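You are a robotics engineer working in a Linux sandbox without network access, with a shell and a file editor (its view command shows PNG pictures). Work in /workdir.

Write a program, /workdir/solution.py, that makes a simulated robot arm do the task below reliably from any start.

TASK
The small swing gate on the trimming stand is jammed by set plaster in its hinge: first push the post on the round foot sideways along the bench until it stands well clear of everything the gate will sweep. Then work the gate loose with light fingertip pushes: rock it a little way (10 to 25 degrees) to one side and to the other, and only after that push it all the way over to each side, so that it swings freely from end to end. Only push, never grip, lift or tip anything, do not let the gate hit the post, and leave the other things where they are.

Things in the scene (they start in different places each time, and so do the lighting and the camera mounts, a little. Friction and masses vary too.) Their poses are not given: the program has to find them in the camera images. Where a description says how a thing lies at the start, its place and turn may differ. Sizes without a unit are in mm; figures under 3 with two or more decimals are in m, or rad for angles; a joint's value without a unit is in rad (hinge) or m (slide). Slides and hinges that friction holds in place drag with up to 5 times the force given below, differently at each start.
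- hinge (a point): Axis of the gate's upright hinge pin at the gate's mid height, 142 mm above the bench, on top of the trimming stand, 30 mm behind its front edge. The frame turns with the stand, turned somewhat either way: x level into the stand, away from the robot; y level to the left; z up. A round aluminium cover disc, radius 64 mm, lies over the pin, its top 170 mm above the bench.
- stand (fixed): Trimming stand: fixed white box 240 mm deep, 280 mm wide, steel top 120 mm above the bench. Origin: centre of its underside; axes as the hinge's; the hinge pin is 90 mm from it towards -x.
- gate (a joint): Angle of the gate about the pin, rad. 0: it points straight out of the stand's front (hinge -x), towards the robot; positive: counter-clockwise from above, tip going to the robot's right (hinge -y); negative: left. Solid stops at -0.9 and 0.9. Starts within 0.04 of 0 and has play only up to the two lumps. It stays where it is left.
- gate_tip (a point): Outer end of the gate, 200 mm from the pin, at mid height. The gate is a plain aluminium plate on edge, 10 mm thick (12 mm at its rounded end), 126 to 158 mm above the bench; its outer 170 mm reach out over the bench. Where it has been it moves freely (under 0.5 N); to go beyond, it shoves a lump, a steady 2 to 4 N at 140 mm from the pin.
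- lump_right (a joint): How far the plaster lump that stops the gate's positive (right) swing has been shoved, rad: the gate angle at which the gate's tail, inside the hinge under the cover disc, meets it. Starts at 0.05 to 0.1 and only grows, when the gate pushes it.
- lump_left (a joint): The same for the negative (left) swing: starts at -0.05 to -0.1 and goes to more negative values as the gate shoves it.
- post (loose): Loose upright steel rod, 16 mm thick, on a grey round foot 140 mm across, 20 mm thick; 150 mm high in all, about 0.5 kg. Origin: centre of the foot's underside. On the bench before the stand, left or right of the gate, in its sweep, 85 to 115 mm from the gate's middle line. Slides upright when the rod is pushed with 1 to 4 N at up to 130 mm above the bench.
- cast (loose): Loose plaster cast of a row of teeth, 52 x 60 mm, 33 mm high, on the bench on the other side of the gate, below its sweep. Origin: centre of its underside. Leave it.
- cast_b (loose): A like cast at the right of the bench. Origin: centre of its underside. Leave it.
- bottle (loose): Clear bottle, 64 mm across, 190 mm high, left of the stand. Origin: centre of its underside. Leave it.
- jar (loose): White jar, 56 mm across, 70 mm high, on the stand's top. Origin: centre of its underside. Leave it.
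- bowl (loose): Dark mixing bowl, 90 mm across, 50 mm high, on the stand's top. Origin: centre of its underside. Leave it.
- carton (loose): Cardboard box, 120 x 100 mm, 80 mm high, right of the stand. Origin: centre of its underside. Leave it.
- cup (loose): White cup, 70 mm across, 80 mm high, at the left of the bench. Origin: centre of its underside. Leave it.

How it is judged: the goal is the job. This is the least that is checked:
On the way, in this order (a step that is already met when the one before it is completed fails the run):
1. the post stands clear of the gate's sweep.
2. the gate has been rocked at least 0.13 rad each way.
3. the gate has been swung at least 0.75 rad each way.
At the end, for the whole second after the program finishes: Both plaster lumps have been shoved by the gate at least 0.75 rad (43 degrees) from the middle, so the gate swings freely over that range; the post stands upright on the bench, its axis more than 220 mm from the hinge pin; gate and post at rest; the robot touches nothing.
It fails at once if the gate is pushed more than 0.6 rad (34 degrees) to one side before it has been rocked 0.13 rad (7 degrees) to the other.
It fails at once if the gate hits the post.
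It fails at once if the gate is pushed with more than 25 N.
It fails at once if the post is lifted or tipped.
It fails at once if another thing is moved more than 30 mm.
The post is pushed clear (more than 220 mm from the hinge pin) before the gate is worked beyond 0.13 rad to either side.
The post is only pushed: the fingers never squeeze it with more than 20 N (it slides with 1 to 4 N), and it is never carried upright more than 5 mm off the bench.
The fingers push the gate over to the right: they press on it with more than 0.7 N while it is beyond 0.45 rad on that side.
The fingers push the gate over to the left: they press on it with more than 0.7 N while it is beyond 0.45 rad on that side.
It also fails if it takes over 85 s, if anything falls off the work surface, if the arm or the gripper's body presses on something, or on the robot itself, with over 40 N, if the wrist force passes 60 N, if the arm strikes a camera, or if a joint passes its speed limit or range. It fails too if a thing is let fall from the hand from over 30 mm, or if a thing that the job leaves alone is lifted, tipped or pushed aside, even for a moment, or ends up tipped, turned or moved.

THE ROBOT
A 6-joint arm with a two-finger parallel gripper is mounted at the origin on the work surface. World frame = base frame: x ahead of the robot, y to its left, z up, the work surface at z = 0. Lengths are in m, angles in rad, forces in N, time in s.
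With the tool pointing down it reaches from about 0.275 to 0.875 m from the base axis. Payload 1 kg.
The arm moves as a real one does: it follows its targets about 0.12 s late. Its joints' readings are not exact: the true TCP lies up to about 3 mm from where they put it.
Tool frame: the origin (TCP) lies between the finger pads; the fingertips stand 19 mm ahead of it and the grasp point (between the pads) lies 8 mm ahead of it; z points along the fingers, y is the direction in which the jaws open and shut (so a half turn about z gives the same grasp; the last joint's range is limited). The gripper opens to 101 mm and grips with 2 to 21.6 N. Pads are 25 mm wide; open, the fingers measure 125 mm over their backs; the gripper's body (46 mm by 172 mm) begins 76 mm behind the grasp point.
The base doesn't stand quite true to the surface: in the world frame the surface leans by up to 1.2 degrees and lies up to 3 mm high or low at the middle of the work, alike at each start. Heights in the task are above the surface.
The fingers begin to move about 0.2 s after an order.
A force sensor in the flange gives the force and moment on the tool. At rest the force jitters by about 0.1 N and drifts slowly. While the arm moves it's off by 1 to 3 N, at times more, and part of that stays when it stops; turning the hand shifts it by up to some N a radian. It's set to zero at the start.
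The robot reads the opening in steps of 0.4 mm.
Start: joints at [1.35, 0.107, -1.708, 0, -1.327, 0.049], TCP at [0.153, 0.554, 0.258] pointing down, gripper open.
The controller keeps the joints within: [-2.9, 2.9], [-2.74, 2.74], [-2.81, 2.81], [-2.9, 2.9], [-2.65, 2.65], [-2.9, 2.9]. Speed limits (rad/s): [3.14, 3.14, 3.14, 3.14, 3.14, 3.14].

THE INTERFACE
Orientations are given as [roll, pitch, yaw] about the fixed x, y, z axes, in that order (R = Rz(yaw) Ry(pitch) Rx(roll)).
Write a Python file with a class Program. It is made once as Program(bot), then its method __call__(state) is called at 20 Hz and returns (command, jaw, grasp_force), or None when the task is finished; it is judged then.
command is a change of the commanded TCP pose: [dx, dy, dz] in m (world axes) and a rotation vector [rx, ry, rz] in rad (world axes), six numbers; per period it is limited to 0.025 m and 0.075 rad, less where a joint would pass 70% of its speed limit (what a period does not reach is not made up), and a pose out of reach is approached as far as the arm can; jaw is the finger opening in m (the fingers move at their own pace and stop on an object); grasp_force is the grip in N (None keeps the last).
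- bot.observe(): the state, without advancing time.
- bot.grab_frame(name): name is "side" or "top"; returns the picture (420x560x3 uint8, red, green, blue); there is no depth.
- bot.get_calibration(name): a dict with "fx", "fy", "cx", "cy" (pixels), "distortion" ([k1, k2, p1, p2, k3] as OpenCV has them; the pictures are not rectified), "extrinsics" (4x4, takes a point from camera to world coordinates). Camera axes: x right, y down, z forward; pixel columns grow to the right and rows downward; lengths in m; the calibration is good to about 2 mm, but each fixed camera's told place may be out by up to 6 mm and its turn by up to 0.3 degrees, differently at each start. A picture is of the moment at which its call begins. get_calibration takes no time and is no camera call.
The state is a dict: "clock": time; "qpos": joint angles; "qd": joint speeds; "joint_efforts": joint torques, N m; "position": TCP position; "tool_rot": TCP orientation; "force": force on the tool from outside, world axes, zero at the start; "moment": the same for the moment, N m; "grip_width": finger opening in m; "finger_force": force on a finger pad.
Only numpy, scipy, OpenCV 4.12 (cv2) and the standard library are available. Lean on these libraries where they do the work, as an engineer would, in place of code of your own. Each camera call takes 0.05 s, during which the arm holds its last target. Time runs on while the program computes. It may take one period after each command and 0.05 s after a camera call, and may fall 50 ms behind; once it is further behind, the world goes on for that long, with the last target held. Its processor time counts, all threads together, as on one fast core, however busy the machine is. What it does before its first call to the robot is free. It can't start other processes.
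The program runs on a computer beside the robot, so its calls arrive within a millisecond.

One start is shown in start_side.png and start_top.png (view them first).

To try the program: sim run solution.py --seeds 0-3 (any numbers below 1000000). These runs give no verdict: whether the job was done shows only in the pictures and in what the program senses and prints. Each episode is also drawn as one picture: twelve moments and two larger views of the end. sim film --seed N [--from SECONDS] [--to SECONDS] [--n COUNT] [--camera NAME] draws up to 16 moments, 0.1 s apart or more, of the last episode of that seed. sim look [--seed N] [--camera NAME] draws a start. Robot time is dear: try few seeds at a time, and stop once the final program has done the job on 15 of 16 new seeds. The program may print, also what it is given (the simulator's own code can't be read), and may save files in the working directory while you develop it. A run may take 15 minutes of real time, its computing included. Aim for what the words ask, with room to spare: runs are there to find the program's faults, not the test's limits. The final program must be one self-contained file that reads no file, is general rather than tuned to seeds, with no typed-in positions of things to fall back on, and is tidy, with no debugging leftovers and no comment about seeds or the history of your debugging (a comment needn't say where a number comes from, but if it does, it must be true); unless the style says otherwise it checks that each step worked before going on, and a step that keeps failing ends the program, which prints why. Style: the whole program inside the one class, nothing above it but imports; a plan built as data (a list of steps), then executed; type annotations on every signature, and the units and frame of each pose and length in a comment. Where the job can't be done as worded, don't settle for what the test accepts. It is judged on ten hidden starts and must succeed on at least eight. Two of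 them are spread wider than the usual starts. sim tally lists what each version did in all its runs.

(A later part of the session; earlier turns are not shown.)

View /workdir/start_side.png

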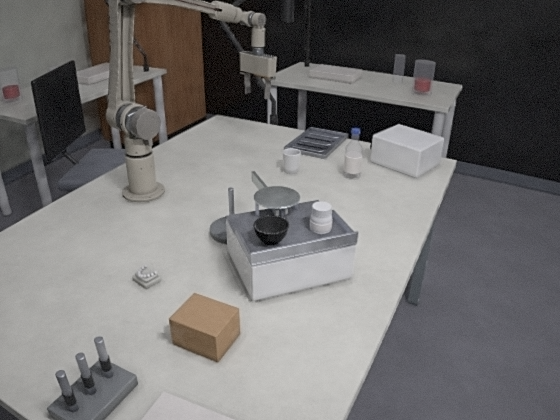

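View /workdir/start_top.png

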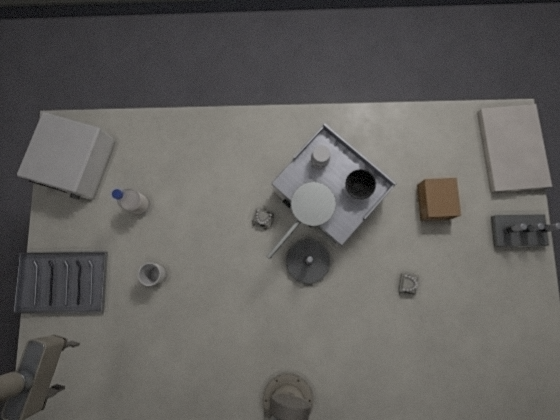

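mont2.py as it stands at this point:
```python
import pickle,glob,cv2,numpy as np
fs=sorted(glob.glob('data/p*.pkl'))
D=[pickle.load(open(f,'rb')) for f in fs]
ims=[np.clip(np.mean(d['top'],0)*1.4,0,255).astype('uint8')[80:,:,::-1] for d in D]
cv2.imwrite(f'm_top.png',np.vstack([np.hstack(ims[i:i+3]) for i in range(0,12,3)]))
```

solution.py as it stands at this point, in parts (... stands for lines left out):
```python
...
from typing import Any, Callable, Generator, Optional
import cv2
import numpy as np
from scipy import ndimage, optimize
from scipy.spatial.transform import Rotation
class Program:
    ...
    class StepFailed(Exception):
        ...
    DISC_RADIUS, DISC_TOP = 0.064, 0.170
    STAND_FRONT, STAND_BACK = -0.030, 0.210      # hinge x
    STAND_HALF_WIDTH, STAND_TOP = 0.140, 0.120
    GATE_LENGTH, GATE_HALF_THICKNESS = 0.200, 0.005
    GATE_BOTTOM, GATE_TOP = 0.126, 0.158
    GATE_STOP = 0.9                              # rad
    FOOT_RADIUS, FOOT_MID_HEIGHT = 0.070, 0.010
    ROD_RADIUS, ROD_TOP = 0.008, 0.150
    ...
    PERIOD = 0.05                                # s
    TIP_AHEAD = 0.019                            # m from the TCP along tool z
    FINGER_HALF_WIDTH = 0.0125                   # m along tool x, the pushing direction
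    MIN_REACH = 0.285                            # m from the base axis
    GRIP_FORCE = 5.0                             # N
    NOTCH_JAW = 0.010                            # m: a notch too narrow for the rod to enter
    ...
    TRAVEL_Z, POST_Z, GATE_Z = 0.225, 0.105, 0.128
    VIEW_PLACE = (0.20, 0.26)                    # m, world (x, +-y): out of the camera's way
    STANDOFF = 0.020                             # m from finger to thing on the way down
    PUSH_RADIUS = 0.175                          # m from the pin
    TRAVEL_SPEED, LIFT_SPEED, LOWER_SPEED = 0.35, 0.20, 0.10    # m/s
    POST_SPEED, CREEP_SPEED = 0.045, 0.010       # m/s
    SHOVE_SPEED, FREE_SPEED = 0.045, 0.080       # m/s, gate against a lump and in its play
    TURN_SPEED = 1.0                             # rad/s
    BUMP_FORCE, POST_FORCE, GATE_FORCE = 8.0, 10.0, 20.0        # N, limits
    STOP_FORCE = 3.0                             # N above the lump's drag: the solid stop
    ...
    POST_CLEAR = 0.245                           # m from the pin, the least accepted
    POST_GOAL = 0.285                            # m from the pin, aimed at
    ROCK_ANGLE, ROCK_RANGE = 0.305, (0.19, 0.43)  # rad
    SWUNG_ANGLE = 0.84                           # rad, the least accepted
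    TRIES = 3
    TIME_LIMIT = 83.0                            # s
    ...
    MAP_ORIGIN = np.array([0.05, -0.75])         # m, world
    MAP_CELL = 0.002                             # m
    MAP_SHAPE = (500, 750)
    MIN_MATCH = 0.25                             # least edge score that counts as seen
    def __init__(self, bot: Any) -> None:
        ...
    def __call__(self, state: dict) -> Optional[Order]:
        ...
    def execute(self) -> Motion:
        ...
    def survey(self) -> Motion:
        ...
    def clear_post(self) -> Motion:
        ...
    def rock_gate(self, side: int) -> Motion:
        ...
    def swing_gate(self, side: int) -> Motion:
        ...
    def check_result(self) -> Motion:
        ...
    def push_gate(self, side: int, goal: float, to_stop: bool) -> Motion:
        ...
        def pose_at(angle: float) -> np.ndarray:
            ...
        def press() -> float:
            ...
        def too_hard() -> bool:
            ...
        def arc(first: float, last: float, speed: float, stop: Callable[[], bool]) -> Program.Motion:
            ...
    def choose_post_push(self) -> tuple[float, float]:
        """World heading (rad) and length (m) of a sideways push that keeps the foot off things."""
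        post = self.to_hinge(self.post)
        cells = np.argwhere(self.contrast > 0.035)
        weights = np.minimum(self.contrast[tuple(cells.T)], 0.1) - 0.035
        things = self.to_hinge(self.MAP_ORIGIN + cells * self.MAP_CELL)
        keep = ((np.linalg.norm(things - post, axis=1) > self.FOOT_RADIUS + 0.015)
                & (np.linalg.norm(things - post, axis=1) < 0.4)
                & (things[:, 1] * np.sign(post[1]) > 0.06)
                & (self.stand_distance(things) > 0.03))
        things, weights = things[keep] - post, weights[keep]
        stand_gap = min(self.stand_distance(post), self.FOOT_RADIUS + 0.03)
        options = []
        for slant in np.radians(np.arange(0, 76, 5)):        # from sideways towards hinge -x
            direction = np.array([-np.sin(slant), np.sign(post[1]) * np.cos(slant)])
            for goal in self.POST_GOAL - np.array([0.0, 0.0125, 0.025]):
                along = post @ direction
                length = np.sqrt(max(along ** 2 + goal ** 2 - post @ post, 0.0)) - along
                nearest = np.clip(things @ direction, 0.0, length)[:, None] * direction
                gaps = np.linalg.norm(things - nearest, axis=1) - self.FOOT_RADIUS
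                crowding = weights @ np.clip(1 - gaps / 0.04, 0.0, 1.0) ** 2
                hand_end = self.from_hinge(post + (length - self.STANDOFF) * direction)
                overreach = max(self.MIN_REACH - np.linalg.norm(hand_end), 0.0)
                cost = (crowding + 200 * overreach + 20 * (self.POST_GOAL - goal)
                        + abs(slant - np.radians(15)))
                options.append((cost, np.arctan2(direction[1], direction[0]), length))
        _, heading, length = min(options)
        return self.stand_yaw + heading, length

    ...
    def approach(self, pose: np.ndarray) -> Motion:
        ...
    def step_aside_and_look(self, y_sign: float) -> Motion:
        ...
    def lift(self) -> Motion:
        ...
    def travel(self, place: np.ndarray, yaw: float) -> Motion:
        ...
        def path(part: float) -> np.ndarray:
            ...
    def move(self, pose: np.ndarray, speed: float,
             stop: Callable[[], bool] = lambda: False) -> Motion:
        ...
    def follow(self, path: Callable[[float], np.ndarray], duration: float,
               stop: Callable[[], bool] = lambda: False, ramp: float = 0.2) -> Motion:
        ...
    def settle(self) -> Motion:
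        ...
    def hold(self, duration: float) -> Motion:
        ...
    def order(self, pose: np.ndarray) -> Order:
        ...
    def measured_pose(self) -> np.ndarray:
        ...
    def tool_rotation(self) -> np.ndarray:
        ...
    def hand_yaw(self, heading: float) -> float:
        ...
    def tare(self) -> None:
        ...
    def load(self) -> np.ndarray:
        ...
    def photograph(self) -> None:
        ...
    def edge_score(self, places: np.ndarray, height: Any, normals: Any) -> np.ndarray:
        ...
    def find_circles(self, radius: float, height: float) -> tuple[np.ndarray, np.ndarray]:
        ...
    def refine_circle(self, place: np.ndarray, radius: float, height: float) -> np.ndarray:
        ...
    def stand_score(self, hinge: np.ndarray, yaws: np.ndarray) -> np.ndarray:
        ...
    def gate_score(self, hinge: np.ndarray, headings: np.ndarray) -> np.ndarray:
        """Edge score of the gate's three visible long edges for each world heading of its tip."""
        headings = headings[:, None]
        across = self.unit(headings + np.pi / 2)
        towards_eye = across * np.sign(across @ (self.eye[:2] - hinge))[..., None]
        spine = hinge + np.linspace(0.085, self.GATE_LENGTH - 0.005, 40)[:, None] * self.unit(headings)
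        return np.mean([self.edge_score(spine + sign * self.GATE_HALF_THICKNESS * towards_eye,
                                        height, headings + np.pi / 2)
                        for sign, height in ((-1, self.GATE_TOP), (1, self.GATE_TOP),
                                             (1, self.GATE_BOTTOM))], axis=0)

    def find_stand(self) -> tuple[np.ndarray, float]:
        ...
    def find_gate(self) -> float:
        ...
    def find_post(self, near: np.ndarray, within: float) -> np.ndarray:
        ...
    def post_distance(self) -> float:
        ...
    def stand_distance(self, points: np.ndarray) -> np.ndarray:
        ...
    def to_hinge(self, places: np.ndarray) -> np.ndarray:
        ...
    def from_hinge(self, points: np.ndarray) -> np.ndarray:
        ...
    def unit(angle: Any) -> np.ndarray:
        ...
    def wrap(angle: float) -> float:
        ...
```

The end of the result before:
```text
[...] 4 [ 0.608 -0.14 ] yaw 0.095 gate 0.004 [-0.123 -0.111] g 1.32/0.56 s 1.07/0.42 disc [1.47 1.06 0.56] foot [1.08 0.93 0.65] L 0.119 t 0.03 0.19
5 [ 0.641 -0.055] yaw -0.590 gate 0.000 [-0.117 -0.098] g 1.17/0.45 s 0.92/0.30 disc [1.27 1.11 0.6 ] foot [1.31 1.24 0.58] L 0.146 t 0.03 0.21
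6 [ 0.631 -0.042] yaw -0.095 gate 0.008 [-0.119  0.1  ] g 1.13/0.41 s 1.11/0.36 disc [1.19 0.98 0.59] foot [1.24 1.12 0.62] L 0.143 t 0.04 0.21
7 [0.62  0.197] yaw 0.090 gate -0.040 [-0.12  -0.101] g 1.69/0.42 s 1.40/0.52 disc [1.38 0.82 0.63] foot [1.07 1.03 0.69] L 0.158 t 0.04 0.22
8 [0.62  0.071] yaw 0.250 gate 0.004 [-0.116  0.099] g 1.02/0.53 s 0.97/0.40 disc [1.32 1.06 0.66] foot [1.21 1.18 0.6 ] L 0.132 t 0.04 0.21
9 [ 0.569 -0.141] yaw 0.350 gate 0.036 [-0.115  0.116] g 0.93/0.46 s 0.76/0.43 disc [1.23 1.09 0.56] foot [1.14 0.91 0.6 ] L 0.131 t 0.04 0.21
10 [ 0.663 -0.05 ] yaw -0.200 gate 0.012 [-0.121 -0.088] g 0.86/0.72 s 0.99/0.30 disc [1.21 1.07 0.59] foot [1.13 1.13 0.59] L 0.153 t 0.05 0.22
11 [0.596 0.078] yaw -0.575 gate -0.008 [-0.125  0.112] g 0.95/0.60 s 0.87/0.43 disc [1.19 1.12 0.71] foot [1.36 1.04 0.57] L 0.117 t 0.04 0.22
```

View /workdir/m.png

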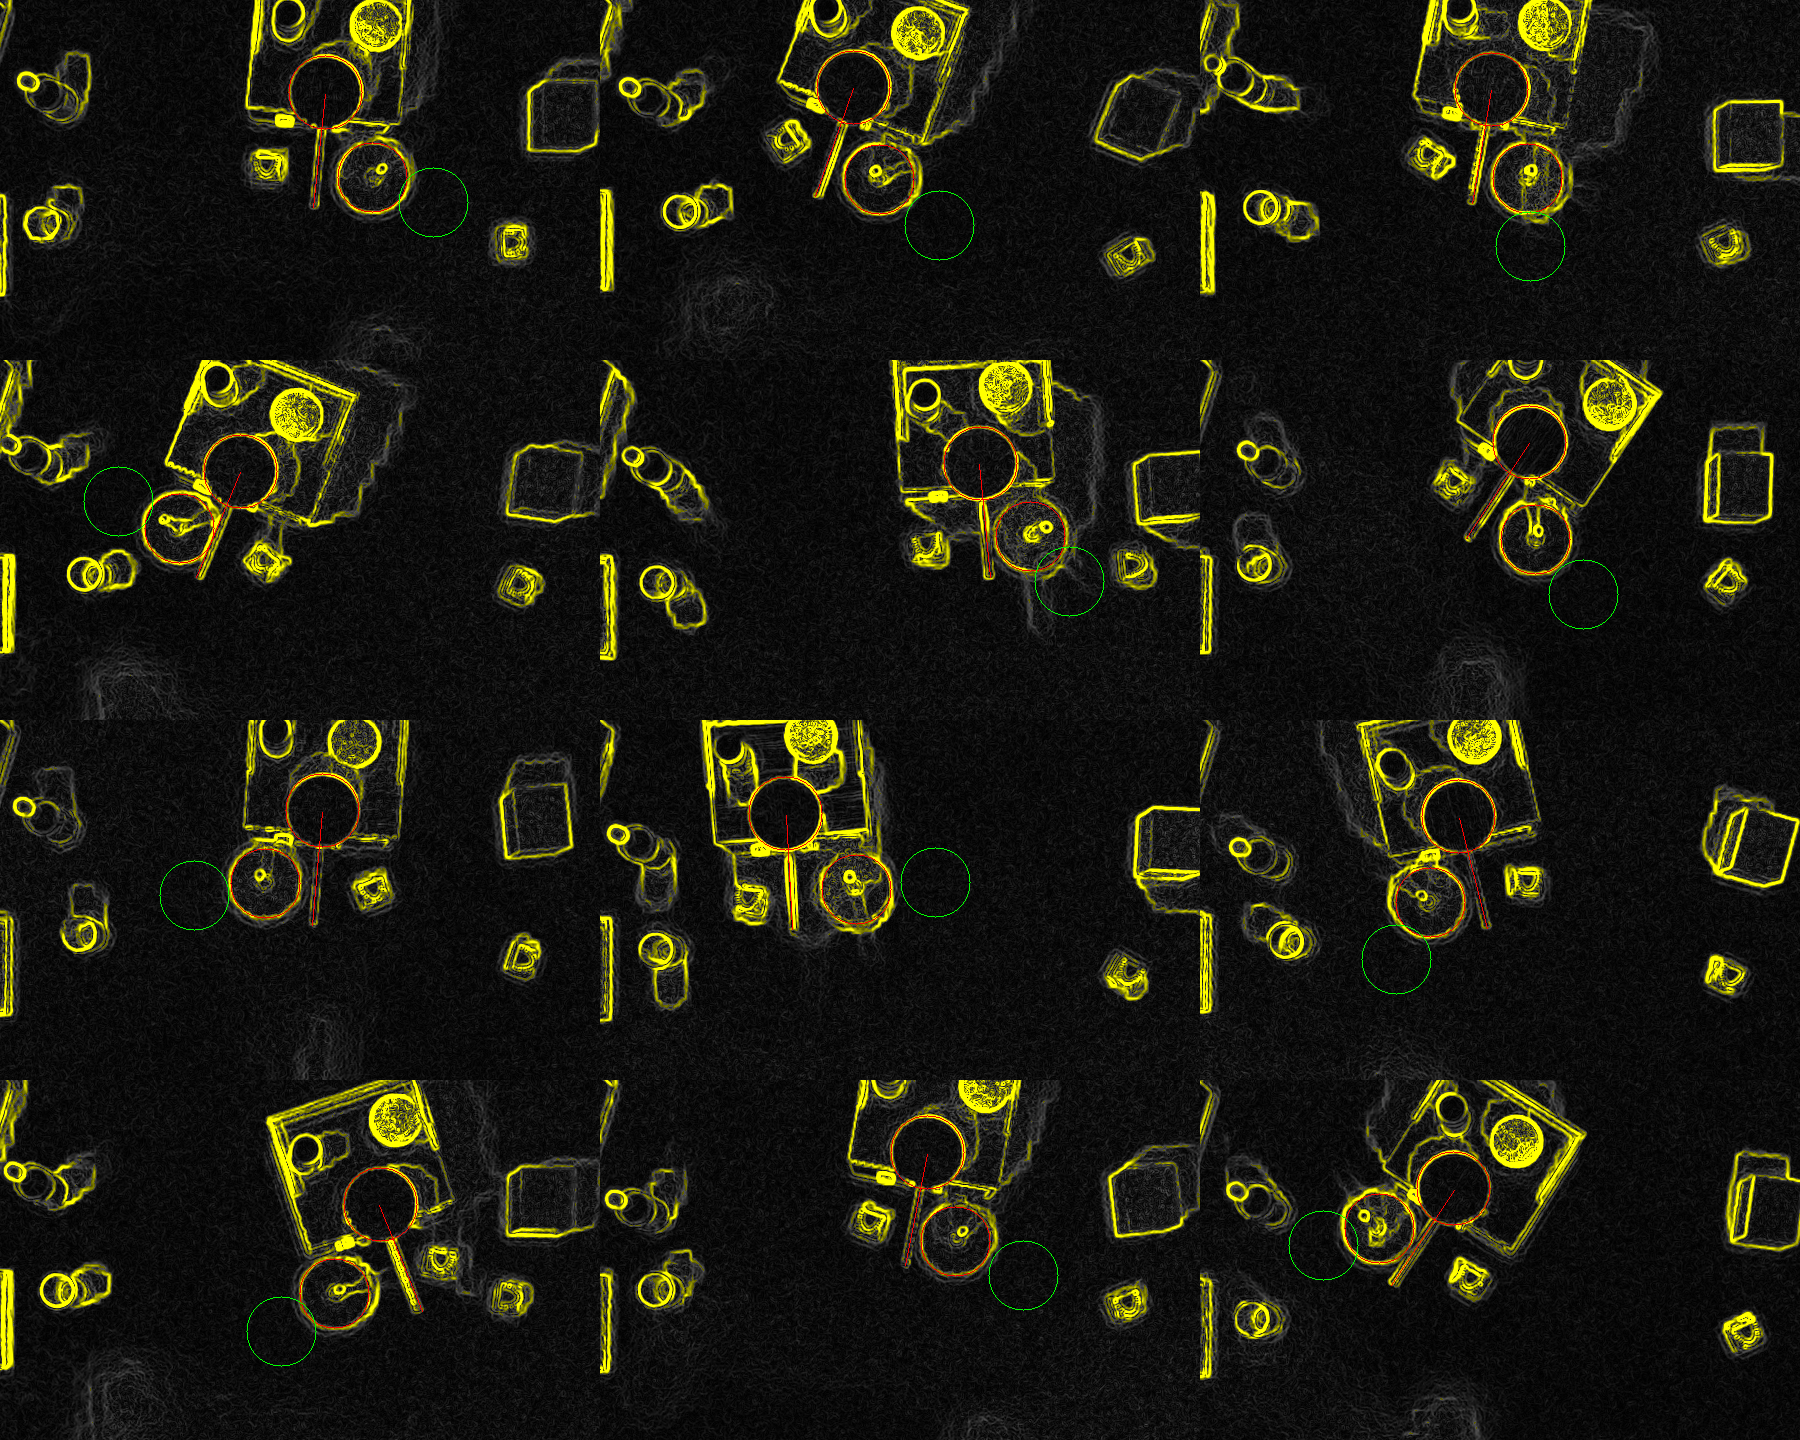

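```bash
cd /workdir; python3 - <<'E'
s=open('solution.py').read()
s=s.replace('''        spine = hinge + np.linspace(0.085, self.GATE_LENGTH - 0.005, 40)[:, None] * self.unit(headings)
        return np.mean([self.edge_score(spine + sign * self.GATE_HALF_THICKNESS * towards_eye,
                                        height, headings + np.pi / 2)
                        for sign, height in ((-1, self.GATE_TOP), (1, self.GATE_TOP),
                                             (1, self.GATE_BOTTOM))], axis=0)
''','''        radii = np.linspace(0.085, self.GATE_LENGTH - 0.005, 40).reshape(4, 10, 1)
        spine = hinge + radii * self.unit(headings)
        quarters = np.mean([self.edge_score(spine + sign * self.GATE_HALF_THICKNESS * towards_eye,
                                            height, headings + np.pi / 2)
                            for sign, height in ((-1, self.GATE_TOP), (1, self.GATE_TOP),
                                                 (1, self.GATE_BOTTOM))], axis=0)
        # The weaker half of the length decides: other things' edges match only a part of it.
        return np.sort(quarters, axis=1)[:, :2].mean(axis=1)
''')
s=s.replace("        headings = headings[:, None]\n","        headings = headings[:, None, None]\n")
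s=s.replace("self.FOOT_RADIUS + 0.015)\n                &","self.FOOT_RADIUS + 0.03)\n                &").replace("(self.stand_distance(things) > 0.03))","(self.stand_distance(things) > 0.04))")
s=s.replace("        stand_gap = min(self.stand_distance(post), self.FOOT_RADIUS + 0.03)\n","")
s=s.replace("np.arange(0, 76, 5)","np.arange(5, 76, 5)")
open('solution.py','w').write(s)
E
python3 off.py | cut -c1-100
cat > mkdev.py <<'E'
s=open('solution.py').read()
s+='''
import pickle, time
_P=Program
class Program(_P):
    def __init__(s,bot):
        super().__init__(bot); s.log=[]; s.pics=[]; g=bot.grab_frame
        class B:
            def grab_frame(b,n):
                f=g(n); s.pics.append(f); return f
        s.bot=B()
    def __call__(s,st):
        r=super().__call__(st)
        if s.rests:
            s.log.append(np.r_[st['clock'],s.target,s.measured_pose(),s.load(),st['force'],s.hinge,s.stand_yaw,s.gate,s.post,st['qpos'],st['finger_force'],st['grip_width']])
        if r is None:
            pickle.dump(dict(log=np.array(s.log),pics=s.pics,cam=s.camera),open('/workdir/data/r%.3f_%.3f.pkl'%tuple(s.hinge),'wb'))
        return r
'''
open('dev.py','w').write(s)
E
python3 mkdev.py; sim run dev.py --seeds 3
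```

```text
0 [ 0.623 -0.046] yaw -0.120 gate 0.008 [-0.117 -0.116] g 1.10/0.24 s 1.02/0.42 disc [1.08 1.07 0.68
1 [0.634 0.078] yaw -0.390 gate 0.052 [-0.119 -0.09 ] g 1.17/0.29 s 0.97/0.44 disc [1.27 1.06 0.57] 
2 [0.631 0.015] yaw -0.215 gate 0.044 [-0.121 -0.099] g 1.29/0.32 s 0.88/0.29 disc [1.17 0.97 0.56] 
3 [0.592 0.104] yaw -0.410 gate 0.008 [-0.127  0.093] g 1.27/0.22 s 0.75/0.34 disc [1.23 1.12 0.66] 
4 [ 0.608 -0.14 ] yaw 0.095 gate 0.004 [-0.123 -0.111] g 1.22/0.46 s 1.07/0.42 disc [1.47 1.06 0.56]
5 [ 0.641 -0.055] yaw -0.590 gate 0.000 [-0.117 -0.098] g 0.99/0.25 s 0.92/0.30 disc [1.27 1.11 0.6 
6 [ 0.631 -0.042] yaw -0.095 gate 0.008 [-0.119  0.1  ] g 0.89/0.28 s 1.11/0.36 disc [1.19 0.98 0.59
7 [0.62  0.197] yaw 0.090 gate -0.040 [-0.12  -0.101] g 1.56/0.28 s 1.40/0.52 disc [1.38 0.82 0.63] 
8 [0.62  0.071] yaw 0.250 gate 0.012 [-0.116  0.099] g 0.79/0.33 s 0.97/0.40 disc [1.32 1.06 0.66] f
9 [ 0.569 -0.141] yaw 0.350 gate 0.036 [-0.115  0.116] g 0.78/0.19 s 0.76/0.43 disc [1.23 1.09 0.56]
10 [ 0.663 -0.05 ] yaw -0.200 gate 0.112 [-0.121 -0.088] g 0.60/0.55 s 0.99/0.30 disc [1.21 1.07 0.5
11 [0.596 0.078] yaw -0.575 gate -0.008 [-0.125  0.112] g 0.87/0.48 s 0.87/0.43 disc [1.19 1.12 0.71
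seed 3: ran (60.8 s, 0.2 s of it while the program computed)
  peaks (forces smoothed over 0.04 s; joint_speed as a share of its limit): {'wrist_N': 11.87, 'joint_speed': 0.3}
  printed:
    0.8 s, find the gate and the post: pin at [ 0.608 -0.14 ] m, stand turned 0.09 rad, post at [ 0.496 -0.263] m
    13.2 s, push the post clear: 0.289 m from the pin
    21.9 s, rock the gate right: gate at 0.28 rad
    30.2 s, rock the gate left: gate at -0.27 rad
    43.0 s, swing the gate to its right stop: gate at 0.87 rad
    58.9 s, swing the gate to its left stop: gate at -0.93 rad
    59.4 s, check the result: gate freed from -0.93 to 0.87 rad, post 0.282 m from the pin
seed 3 drawn, picture: /workdir/pics/film_14_3.png
1 run
```

View /workdir/pics/film_14_3.png

```bash
cd /workdir; cat > plot.py <<'E'
import pickle,sys,glob,os,cv2,numpy as np
fs=sorted(glob.glob('data/r*.pkl'),key=os.path.getmtime)[-int(sys.argv[1]):]
rows=[]
for f in fs:
    L=pickle.load(open(f,'rb'))['log']; H=300; im=np.full((H,1800,3),255,'uint8')
    t=L[:,0]*26
    for v in range(-20,21,5): cv2.line(im,(0,H//2-v*7),(1800,H//2-v*7),(220,220,220))
    for v in range(0,70,5): cv2.line(im,(v*26,0),(v*26,H),(220,220,220))
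    yaw=L[:,4]; fx=L[:,9]*np.cos(yaw)+L[:,10]*np.sin(yaw); fy=-L[:,9]*np.sin(yaw)+L[:,10]*np.cos(yaw)
    err=np.linalg.norm(L[:,1:3]-L[:,5:7],axis=1)*1000
    for y,c in((fx,(0,0,255)),(fy,(0,160,0)),(L[:,11],(255,0,0)),((L[:,7]-.22)*100-8,(0,0,0))):
        cv2.polylines(im,[np.c_[t,H//2-y*7].astype('int32')],False,c)
    cv2.putText(im,f,(5,15),0,.5,(0,0,0)); rows.append(im)
cv2.imwrite('f.png',np.vstack(rows))
E
python3 plot.py 1
python3 - <<'E'
import pickle,glob,cv2,numpy as np
d=pickle.load(open(sorted(glob.glob('data/p*.pkl'))[10],'rb'))
a=cv2.resize(np.clip((np.mean(d['top'],0)[160:260,260:360]-60)*3,0,255).astype('uint8')[...,::-1],None,fx=7,fy=7,interpolation=cv2.INTER_NEAREST)
r=pickle.load(open(glob.glob('data/r*.pkl')[0],'rb'))
b=[p[...,::-1] for p in r['pics'][3::3]]
b=np.vstack([np.hstack(b[:3]),np.hstack(b[3:6])]); 
cv2.imwrite('m.png',np.hstack([cv2.copyMakeBorder(a,0,140,0,0,0)[:,100:500],b]))
E
```

View /workdir/f.png

View /workdir/m.png

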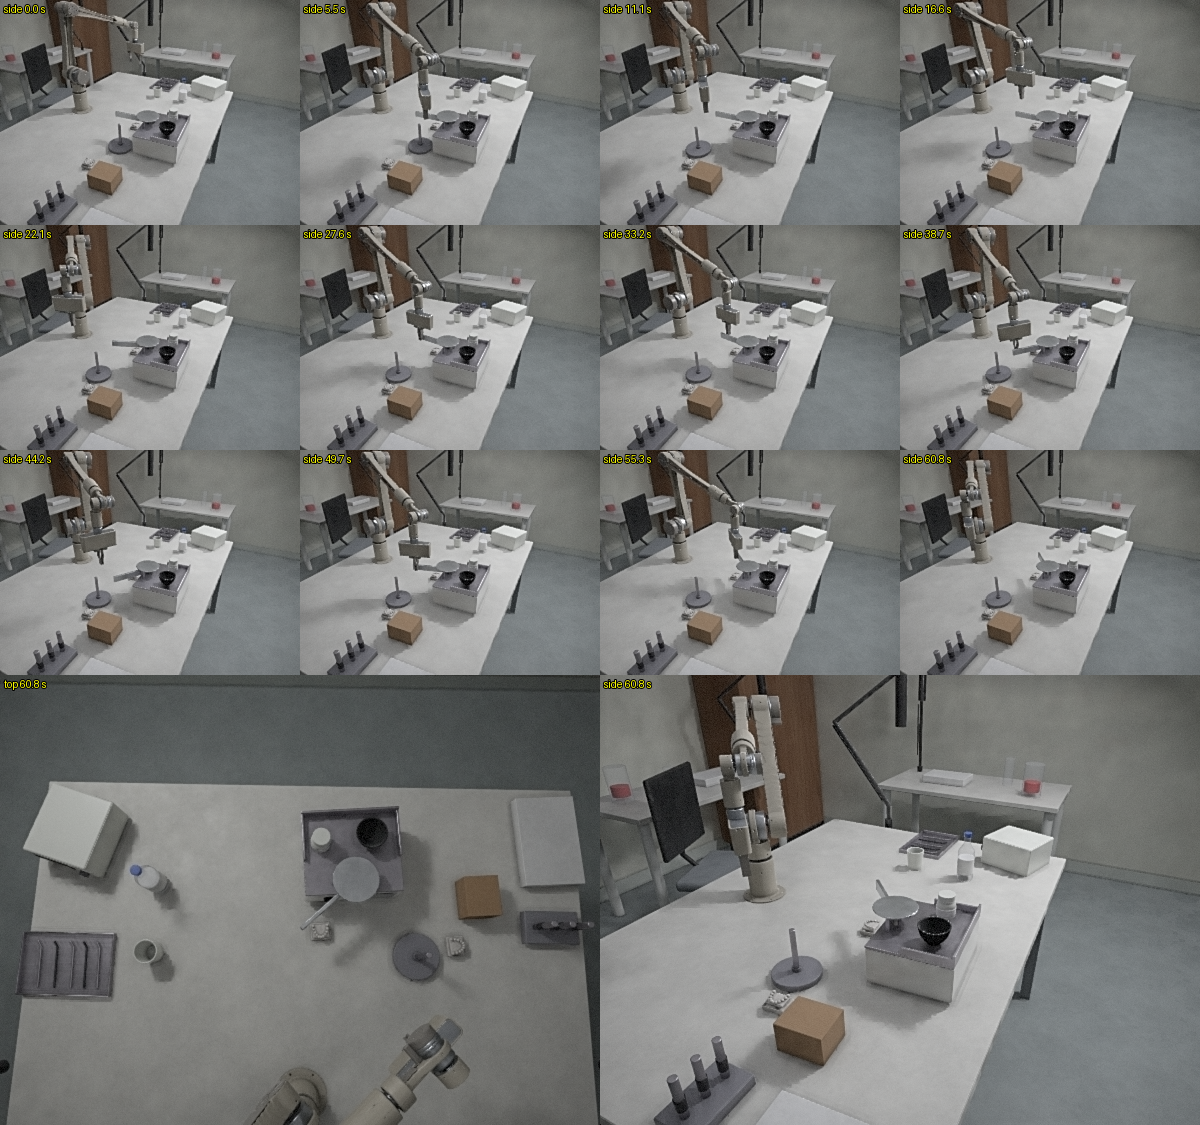

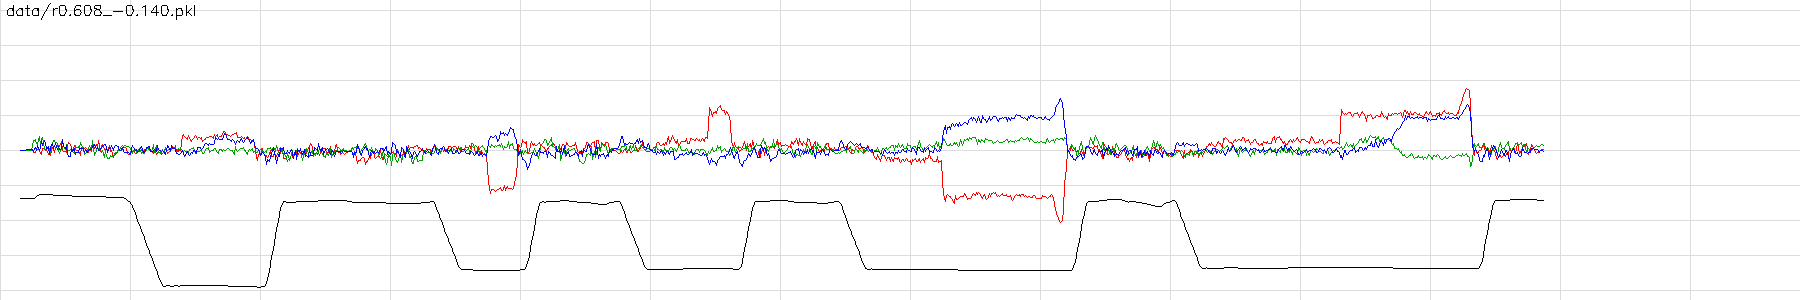

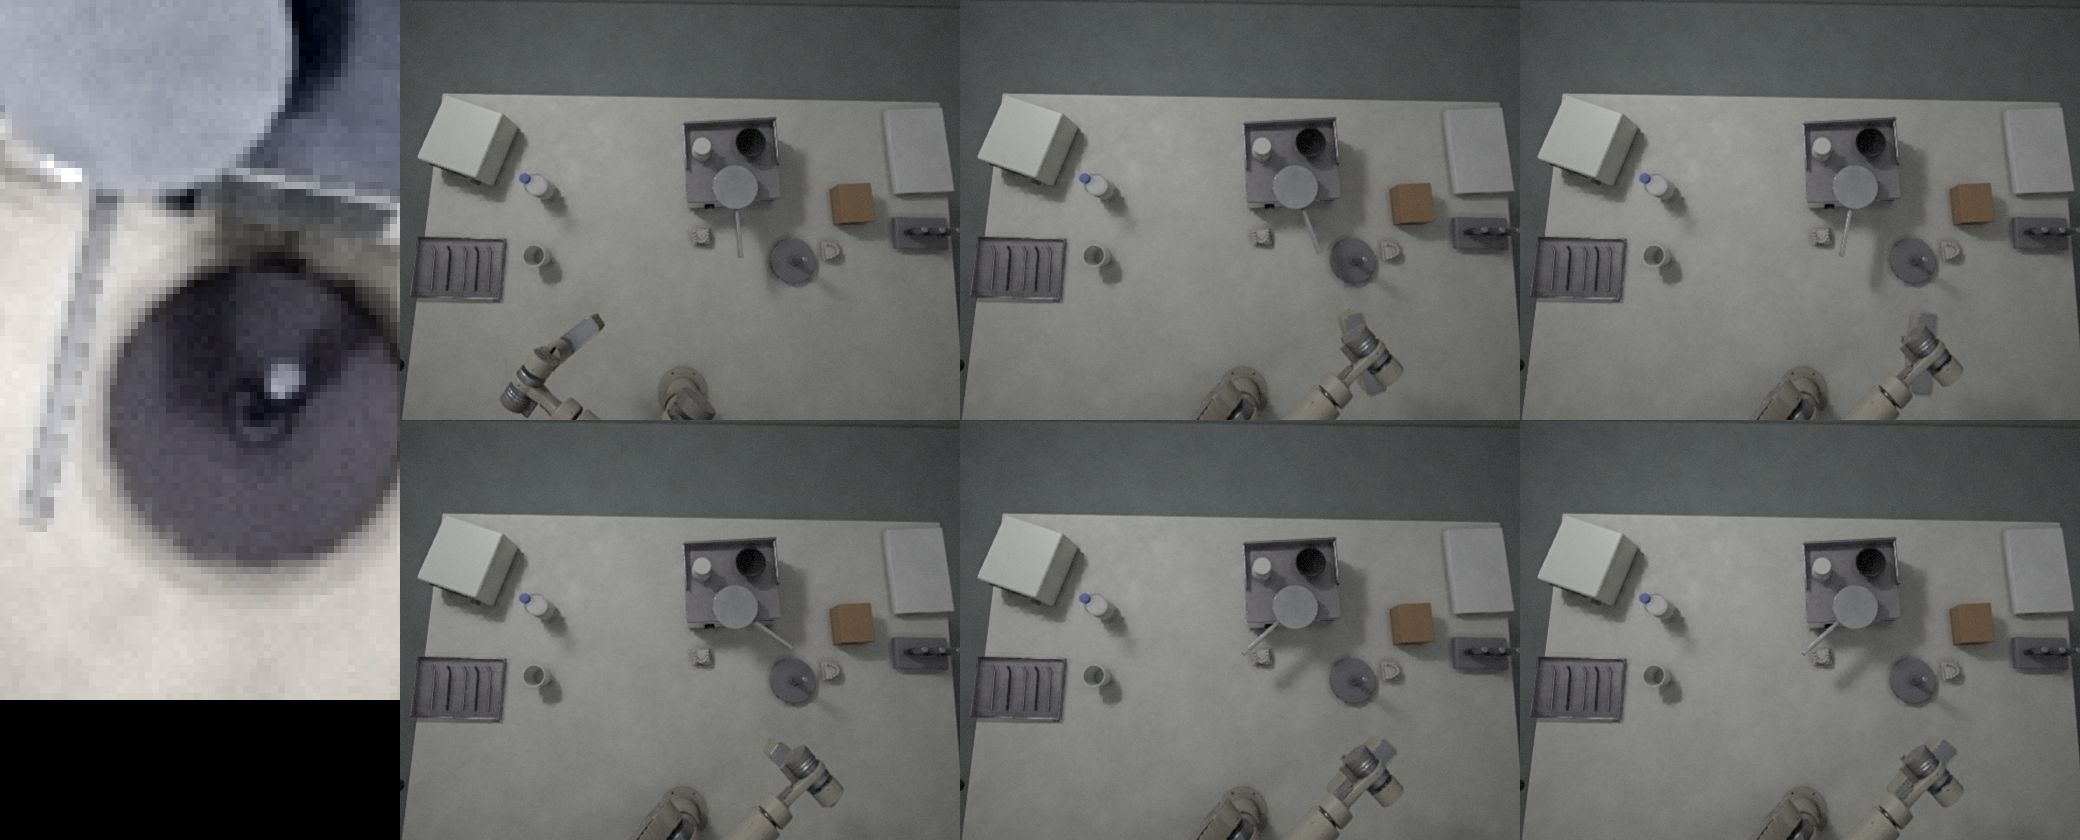

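```bash
cd /workdir; python3 - <<'E'
import pickle,glob,numpy as np
np.set_printoptions(precision=3,suppress=True,linewidth=200)
r=pickle.load(open(glob.glob('data/r*.pkl')[0],'rb'));L=r['log']
def show(a,b,k):
    for l in L[(L[:,0]>a)&(L[:,0]<b)][::k]: print('%.2f'%l[0],l[1:5],((l[5:9]-l[1:5])*1000).round(1),l[9:12].round(1),l[19:21],l[-2:])
show(4.5,14,6);print();show(32,41.3,6);print();show(55.5,57,2);print(L[-1,19:21])
E
```

```text
4.55 [ 0.527 -0.237  0.225  0.706] [1.7 6.6 7.3 0.3] [0.2 0.  0.5] [ 0.496 -0.263] [0.   0.01]
4.85 [ 0.527 -0.237  0.224  0.706] [2.3 2.7 6.  1.4] [-0.3  0.5 -0.4] [ 0.496 -0.263] [0.   0.01]
5.15 [ 0.527 -0.237  0.198  0.706] [ 1.6 -0.8 18.1  0.1] [ 0.  -0.2  0.3] [ 0.496 -0.263] [0.   0.01]
5.45 [ 0.527 -0.237  0.167  0.706] [ 0.6 -0.6 17.  -0.1] [ 0.4 -0.3  0.6] [ 0.496 -0.263] [0.   0.01]
5.75 [ 0.527 -0.237  0.138  0.706] [ 0.7 -0.7 17.2 -0.2] [0.2 0.1 0.5] [ 0.496 -0.263] [0.   0.01]
6.05 [ 0.527 -0.237  0.109  0.706] [ 0.7 -0.7 16.  -0.1] [-0.4 -0.3  0.6] [ 0.496 -0.263] [0.   0.01]
6.35 [ 0.527 -0.237  0.105  0.706] [ 0.  -0.4  0.3 -0.2] [-0.2  0.3 -0.6] [ 0.496 -0.263] [0.   0.01]
6.65 [ 0.519 -0.243  0.105  0.706] [6.3 3.9 0.6 0.3] [0.2 0.5 0.1] [ 0.496 -0.263] [0.   0.01]
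6.95 [ 0.509 -0.252  0.105  0.706] [ 6.3  4.   0.7 -0.4] [-0.2  0.2 -0.5] [ 0.496 -0.263] [0.   0.01]
7.25 [ 0.499 -0.261  0.105  0.706] [ 7.   4.6  0.9 -0.2] [ 1.8  1.1 -0.6] [ 0.496 -0.263] [0.802 0.01 ]
7.55 [ 0.488 -0.269  0.105  0.706] [ 6.6  4.2  1.  -0.2] [ 1.6  1.  -0.4] [ 0.496 -0.263] [0.789 0.01 ]
7.85 [ 0.478 -0.278  0.105  0.706] [ 6.6  4.1  1.  -0.2] [1.4 0.8 0.6] [ 0.496 -0.263] [0.841 0.01 ]
8.15 [ 0.468 -0.287  0.105  0.706] [ 6.6  4.1  1.1 -0.1] [1.6 1.2 0.8] [ 0.496 -0.263] [0.905 0.01 ]
8.45 [ 0.458 -0.296  0.105  0.706] [ 6.7  4.1  1.2 -0.1] [1.4 1.3 1.5] [ 0.496 -0.263] [0.975 0.01 ]
8.75 [ 0.447 -0.304  0.105  0.706] [ 6.6  4.1  1.  -0.1] [1.6 1.6 1.5] [ 0.496 -0.263] [0.962 0.01 ]
9.05 [ 0.437 -0.313  0.105  0.706] [ 6.   4.3  0.4 -0.2] [1.4 1.9 0.8] [ 0.496 -0.263] [0.91 0.01]
9.35 [ 0.427 -0.322  0.105  0.706] [ 6.1  4.3  0.5 -0.2] [1.  1.4 1.1] [ 0.496 -0.263] [0.882 0.01 ]
9.65 [ 0.422 -0.326  0.105  0.706] [ 1.4  0.2  0.6 -0.5] [1.2 0.9 0.9] [ 0.496 -0.263] [0.8  0.01]
9.95 [ 0.435 -0.315  0.105  0.706] [-10.1  -7.1  -1.3  -1.2] [-0.4 -0.5  0. ] [ 0.496 -0.263] [0.   0.01]
10.25 [ 0.436 -0.314  0.14   0.706] [ -1.8   0.5 -30.2   0.1] [-0.4 -0.8 -2.1] [ 0.496 -0.263] [0.   0.01]
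10.55 [ 0.436 -0.314  0.2    0.706] [  0.6  -0.9 -32.5  -0.2] [-0.4 -0.  -0.7] [ 0.496 -0.263] [0.   0.01]
10.85 [ 0.439 -0.307  0.225  0.706] [-1.2 -9.1 -2.4 -0.1] [0.3 0.1 0.3] [ 0.496 -0.263] [0.   0.01]
11.15 [ 0.462 -0.224  0.225  0.706] [-13.7 -57.    0.3  -2.4] [-0.2 -2.1 -0.5] [ 0.496 -0.263] [0.   0.01]
11.45 [ 0.471 -0.105  0.225  0.706] [  0.1 -66.1   1.    0.3] [-0.8 -0.4  0. ] [ 0.496 -0.263] [0.   0.01]
11.75 [0.451 0.005 0.225 0.706] [ 15.2 -60.2   1.5   1. ] [ 0.7 -0.7 -0.9] [ 0.496 -0.263] [0.   0.01]
12.05 [0.407 0.1   0.225 0.706] [ 27.7 -51.3   2.    1. ] [ 0.2 -1.  -0.6] [ 0.496 -0.263] [0.   0.01]
12.35 [0.346 0.177 0.225 0.706] [ 37.  -40.    2.3   1. ] [ 0.3 -0.1 -0.2] [ 0.496 -0.263] [0.   0.01]
12.65 [0.272 0.231 0.225 0.706] [ 42.6 -27.5   2.5   0.9] [ 0.2 -0.8  0.1] [ 0.496 -0.263] [0.   0.01]
12.95 [0.21  0.257 0.225 0.706] [ 29.6 -10.6   2.7   2.1] [ 0.6  0.4 -0.3] [ 0.496 -0.263] [0.   0.01]
13.25 [0.201 0.26  0.225 0.7  ] [ 0.3 -0.   2.6  9.1] [-0.5 -0.5 -0.2] [ 0.405 -0.345] [0.   0.01]
13.70 [0.229 0.248 0.225 0.531] [-19.4   7.4  -0.3 116.1] [-1.2 -0.1 -0.3] [ 0.405 -0.345] [0.    0.003]

32.05 [ 0.445 -0.074  0.225 -1.858] [-0.1  0.1  0.5 -0.1] [-0.   0.2 -0.2] [ 0.405 -0.345] [0. 0.]
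32.35 [ 0.445 -0.074  0.203 -1.858] [ 2.2 -0.2 19.4 -0.3] [-0.3 -0.3  1.4] [ 0.405 -0.345] [0. 0.]
32.65 [ 0.445 -0.074  0.174 -1.858] [ 0.4 -0.  17.7 -0.3] [ 0.  -0.1  1. ] [ 0.405 -0.345] [0. 0.]
32.95 [ 0.445 -0.074  0.145 -1.858] [ 0.4 -0.  17.7 -0.3] [-0.1 -0.5  1. ] [ 0.405 -0.345] [0. 0.]
33.25 [ 0.445 -0.074  0.128 -1.858] [-0.1  0.   6.4 -0.4] [0.1 0.3 0.3] [ 0.405 -0.345] [0. 0.]
33.55 [ 0.444 -0.077  0.128 -1.839] [  1.7   3.1   1.7 -18.5] [0.  0.2 0.1] [ 0.405 -0.345] [0. 0.]
33.85 [ 0.44  -0.09   0.128 -1.762] [  2.9   7.2   1.5 -42.7] [-0.3  1.8 -0.5] [ 0.405 -0.345] [0. 0.]
34.15 [ 0.436 -0.103  0.128 -1.686] [  2.5   7.5   1.6 -43.3] [ 0.1  1.  -0.4] [ 0.405 -0.345] [0.238 0.   ]
34.45 [ 0.434 -0.116  0.128 -1.609] [  2.    7.7   1.6 -43.1] [ 0.7  1.1 -0.3] [ 0.405 -0.345] [0.225 0.   ]
34.75 [ 0.433 -0.13   0.128 -1.532] [  0.7   7.9   1.4 -43. ] [0.3 1.4 0.1] [ 0.405 -0.345] [0.225 0.   ]
35.05 [ 0.432 -0.143  0.128 -1.456] [ -0.1   8.    1.3 -43.1] [-0.1  2.  -0.2] [ 0.405 -0.345] [0.227 0.   ]
35.35 [ 0.433 -0.156  0.128 -1.379] [ -0.7   8.1   1.2 -43.1] [1.  1.5 0.3] [ 0.405 -0.345] [0.227 0.   ]
35.65 [ 0.435 -0.17   0.128 -1.302] [ -1.4   8.1   1.1 -43.1] [0.1 1.2 0.1] [ 0.405 -0.345] [0.227 0.   ]
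35.95 [ 0.438 -0.183  0.128 -1.226] [ -2.1   8.    0.9 -43.1] [-0.2  1.7  0.3] [ 0.405 -0.345] [0.227 0.   ]
36.25 [ 0.441 -0.196  0.128 -1.149] [ -3.3   9.6   0.8 -44.3] [-1.1  4.4  1.6] [ 0.405 -0.345] [1.683 0.   ]
36.55 [ 0.446 -0.209  0.128 -1.073] [ -5.2  12.    0.7 -44.5] [-2.3  6.3  3. ] [ 0.405 -0.345] [3.013 0.   ]
36.85 [ 0.452 -0.221  0.128 -0.996] [ -6.1  11.8   0.6 -44.6] [-3.4  6.2  3.3] [ 0.405 -0.345] [3.014 0.   ]
37.15 [ 0.459 -0.232  0.128 -0.919] [ -6.9  11.4   0.5 -44.6] [-2.8  5.8  4. ] [ 0.405 -0.345] [3.014 0.   ]
37.45 [ 0.466 -0.244  0.128 -0.843] [ -7.7  11.    0.3 -44.6] [-2.8  5.8  4.6] [ 0.405 -0.345] [3.013 0.   ]
37.75 [ 0.474 -0.254  0.128 -0.766] [ -8.5  10.5   0.2 -44.5] [-3.9  5.8  4. ] [ 0.405 -0.345] [3.013 0.   ]
38.05 [ 0.482 -0.263  0.128 -0.699] [ -8.1   8.7   0.1 -34.9] [-3.9  5.1  4.8] [ 0.405 -0.345] [3.012 0.   ]
38.35 [ 0.484 -0.265  0.128 -0.686] [ -5.1   5.3  -0.  -10.1] [-4.3  5.2  4.3] [ 0.405 -0.345] [2.977 0.   ]
38.65 [ 0.486 -0.267  0.128 -0.669] [ -5.4   5.4  -0.1 -11. ] [-4.3  5.   4.6] [ 0.405 -0.345] [2.977 0.   ]
38.95 [ 0.488 -0.269  0.128 -0.652] [ -5.5   5.3  -0.1 -11. ] [-4.9  5.3  4.5] [ 0.405 -0.345] [2.977 0.   ]
39.25 [ 0.49  -0.271  0.128 -0.634] [ -5.5   5.3  -0.1 -11. ] [-4.4  5.3  4.9] [ 0.405 -0.345] [2.977 0.   ]
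39.55 [ 0.493 -0.273  0.128 -0.617] [ -5.6   5.2  -0.2 -11. ] [-4.5  5.2  4.7] [ 0.405 -0.345] [2.977 0.   ]
39.85 [ 0.495 -0.275  0.128 -0.6  ] [ -5.7   5.1  -0.2 -11. ] [-5.1  4.8  4.5] [ 0.405 -0.345] [2.977 0.   ]
40.15 [ 0.497 -0.277  0.128 -0.583] [ -5.8   5.   -0.2 -11. ] [-4.9  4.6  4.4] [ 0.405 -0.345] [2.976 0.   ]
40.45 [ 0.5   -0.279  0.128 -0.566] [ -5.8   5.   -0.3 -11. ] [-4.6  4.5  4.6] [ 0.405 -0.345] [2.976 0.   ]
40.75 [ 0.499 -0.278  0.128 -0.569] [-5.5  4.4 -0.2  9. ] [-7.8  6.7  7.1] [ 0.405 -0.345] [4.702 0.   ]
41.05 [ 0.488 -0.268  0.128 -0.654] [ 4.9 -4.2 -0.4 37.2] [ 0.   0.2 -0.4] [ 0.405 -0.345] [0. 0.]

55.55 [ 0.475 -0.026  0.128 -2.377] [-1.1 -0.5  3.   9.8] [-4.7 -3.1  4.3] [ 0.405 -0.345] [2.312 0.   ]
55.65 [ 0.475 -0.025  0.128 -2.383] [-1.  -0.5  3.   9.7] [-4.6 -2.7  4.5] [ 0.405 -0.345] [2.313 0.   ]
55.75 [ 0.476 -0.025  0.128 -2.389] [-1.  -0.5  3.   9.7] [-4.4 -2.8  4.5] [ 0.405 -0.345] [2.314 0.   ]
55.85 [ 0.477 -0.024  0.128 -2.394] [-1.  -0.5  3.   9.7] [-4.5 -2.8  4.7] [ 0.405 -0.345] [2.314 0.   ]
55.95 [ 0.477 -0.023  0.128 -2.4  ] [-1.  -0.5  3.   9.7] [-4.3 -2.6  4.5] [ 0.405 -0.345] [2.315 0.   ]
56.05 [ 0.478 -0.022  0.128 -2.406] [-1.  -0.4  2.9  9.6] [-4.4 -3.   4.7] [ 0.405 -0.345] [2.316 0.   ]
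56.15 [ 0.479 -0.022  0.128 -2.412] [-1.4 -0.8  2.9 10.3] [-5.  -3.5  4.8] [ 0.405 -0.345] [2.655 0.   ]
56.25 [ 0.479 -0.021  0.128 -2.417] [-2.2 -1.5  3.  11.2] [-5.8 -4.5  5.2] [ 0.405 -0.345] [3.281 0.   ]
56.35 [ 0.479 -0.021  0.128 -2.415] [-2.  -1.2  3.   3.6] [-6.7 -5.2  6. ] [ 0.405 -0.345] [3.864 0.   ]
56.45 [ 0.476 -0.024  0.128 -2.39 ] [  0.9   2.1   3.  -24.4] [-6.9 -5.2  6.4] [ 0.405 -0.345] [4.211 0.   ]
56.55 [ 0.471 -0.03   0.128 -2.35 ] [  5.6   7.4   3.  -52.2] [-6.3 -3.   5. ] [ 0.405 -0.345] [3.066 0.   ]
56.65 [ 0.469 -0.033  0.128 -2.325] [  8.3   9.6   2.4 -49.7] [-1.9 -0.1  0.5] [ 0.405 -0.345] [0.542 0.   ]
56.75 [ 0.468 -0.034  0.13  -2.32 ] [  6.9   6.   -0.1 -23.5] [ 0.2 -0.7  0. ] [ 0.405 -0.345] [0. 0.]
56.85 [ 0.468 -0.034  0.143 -2.32 ] [  4.1   3.6 -11.8  -5.9] [ 0.9 -0.4 -0.7] [ 0.405 -0.345] [0. 0.]
56.95 [ 0.468 -0.034  0.162 -2.32 ] [  0.3   2.3 -26.8  -0.8] [ 0.3 -0.2 -1.7] [ 0.405 -0.345] [0. 0.]
[ 0.409 -0.339]
```

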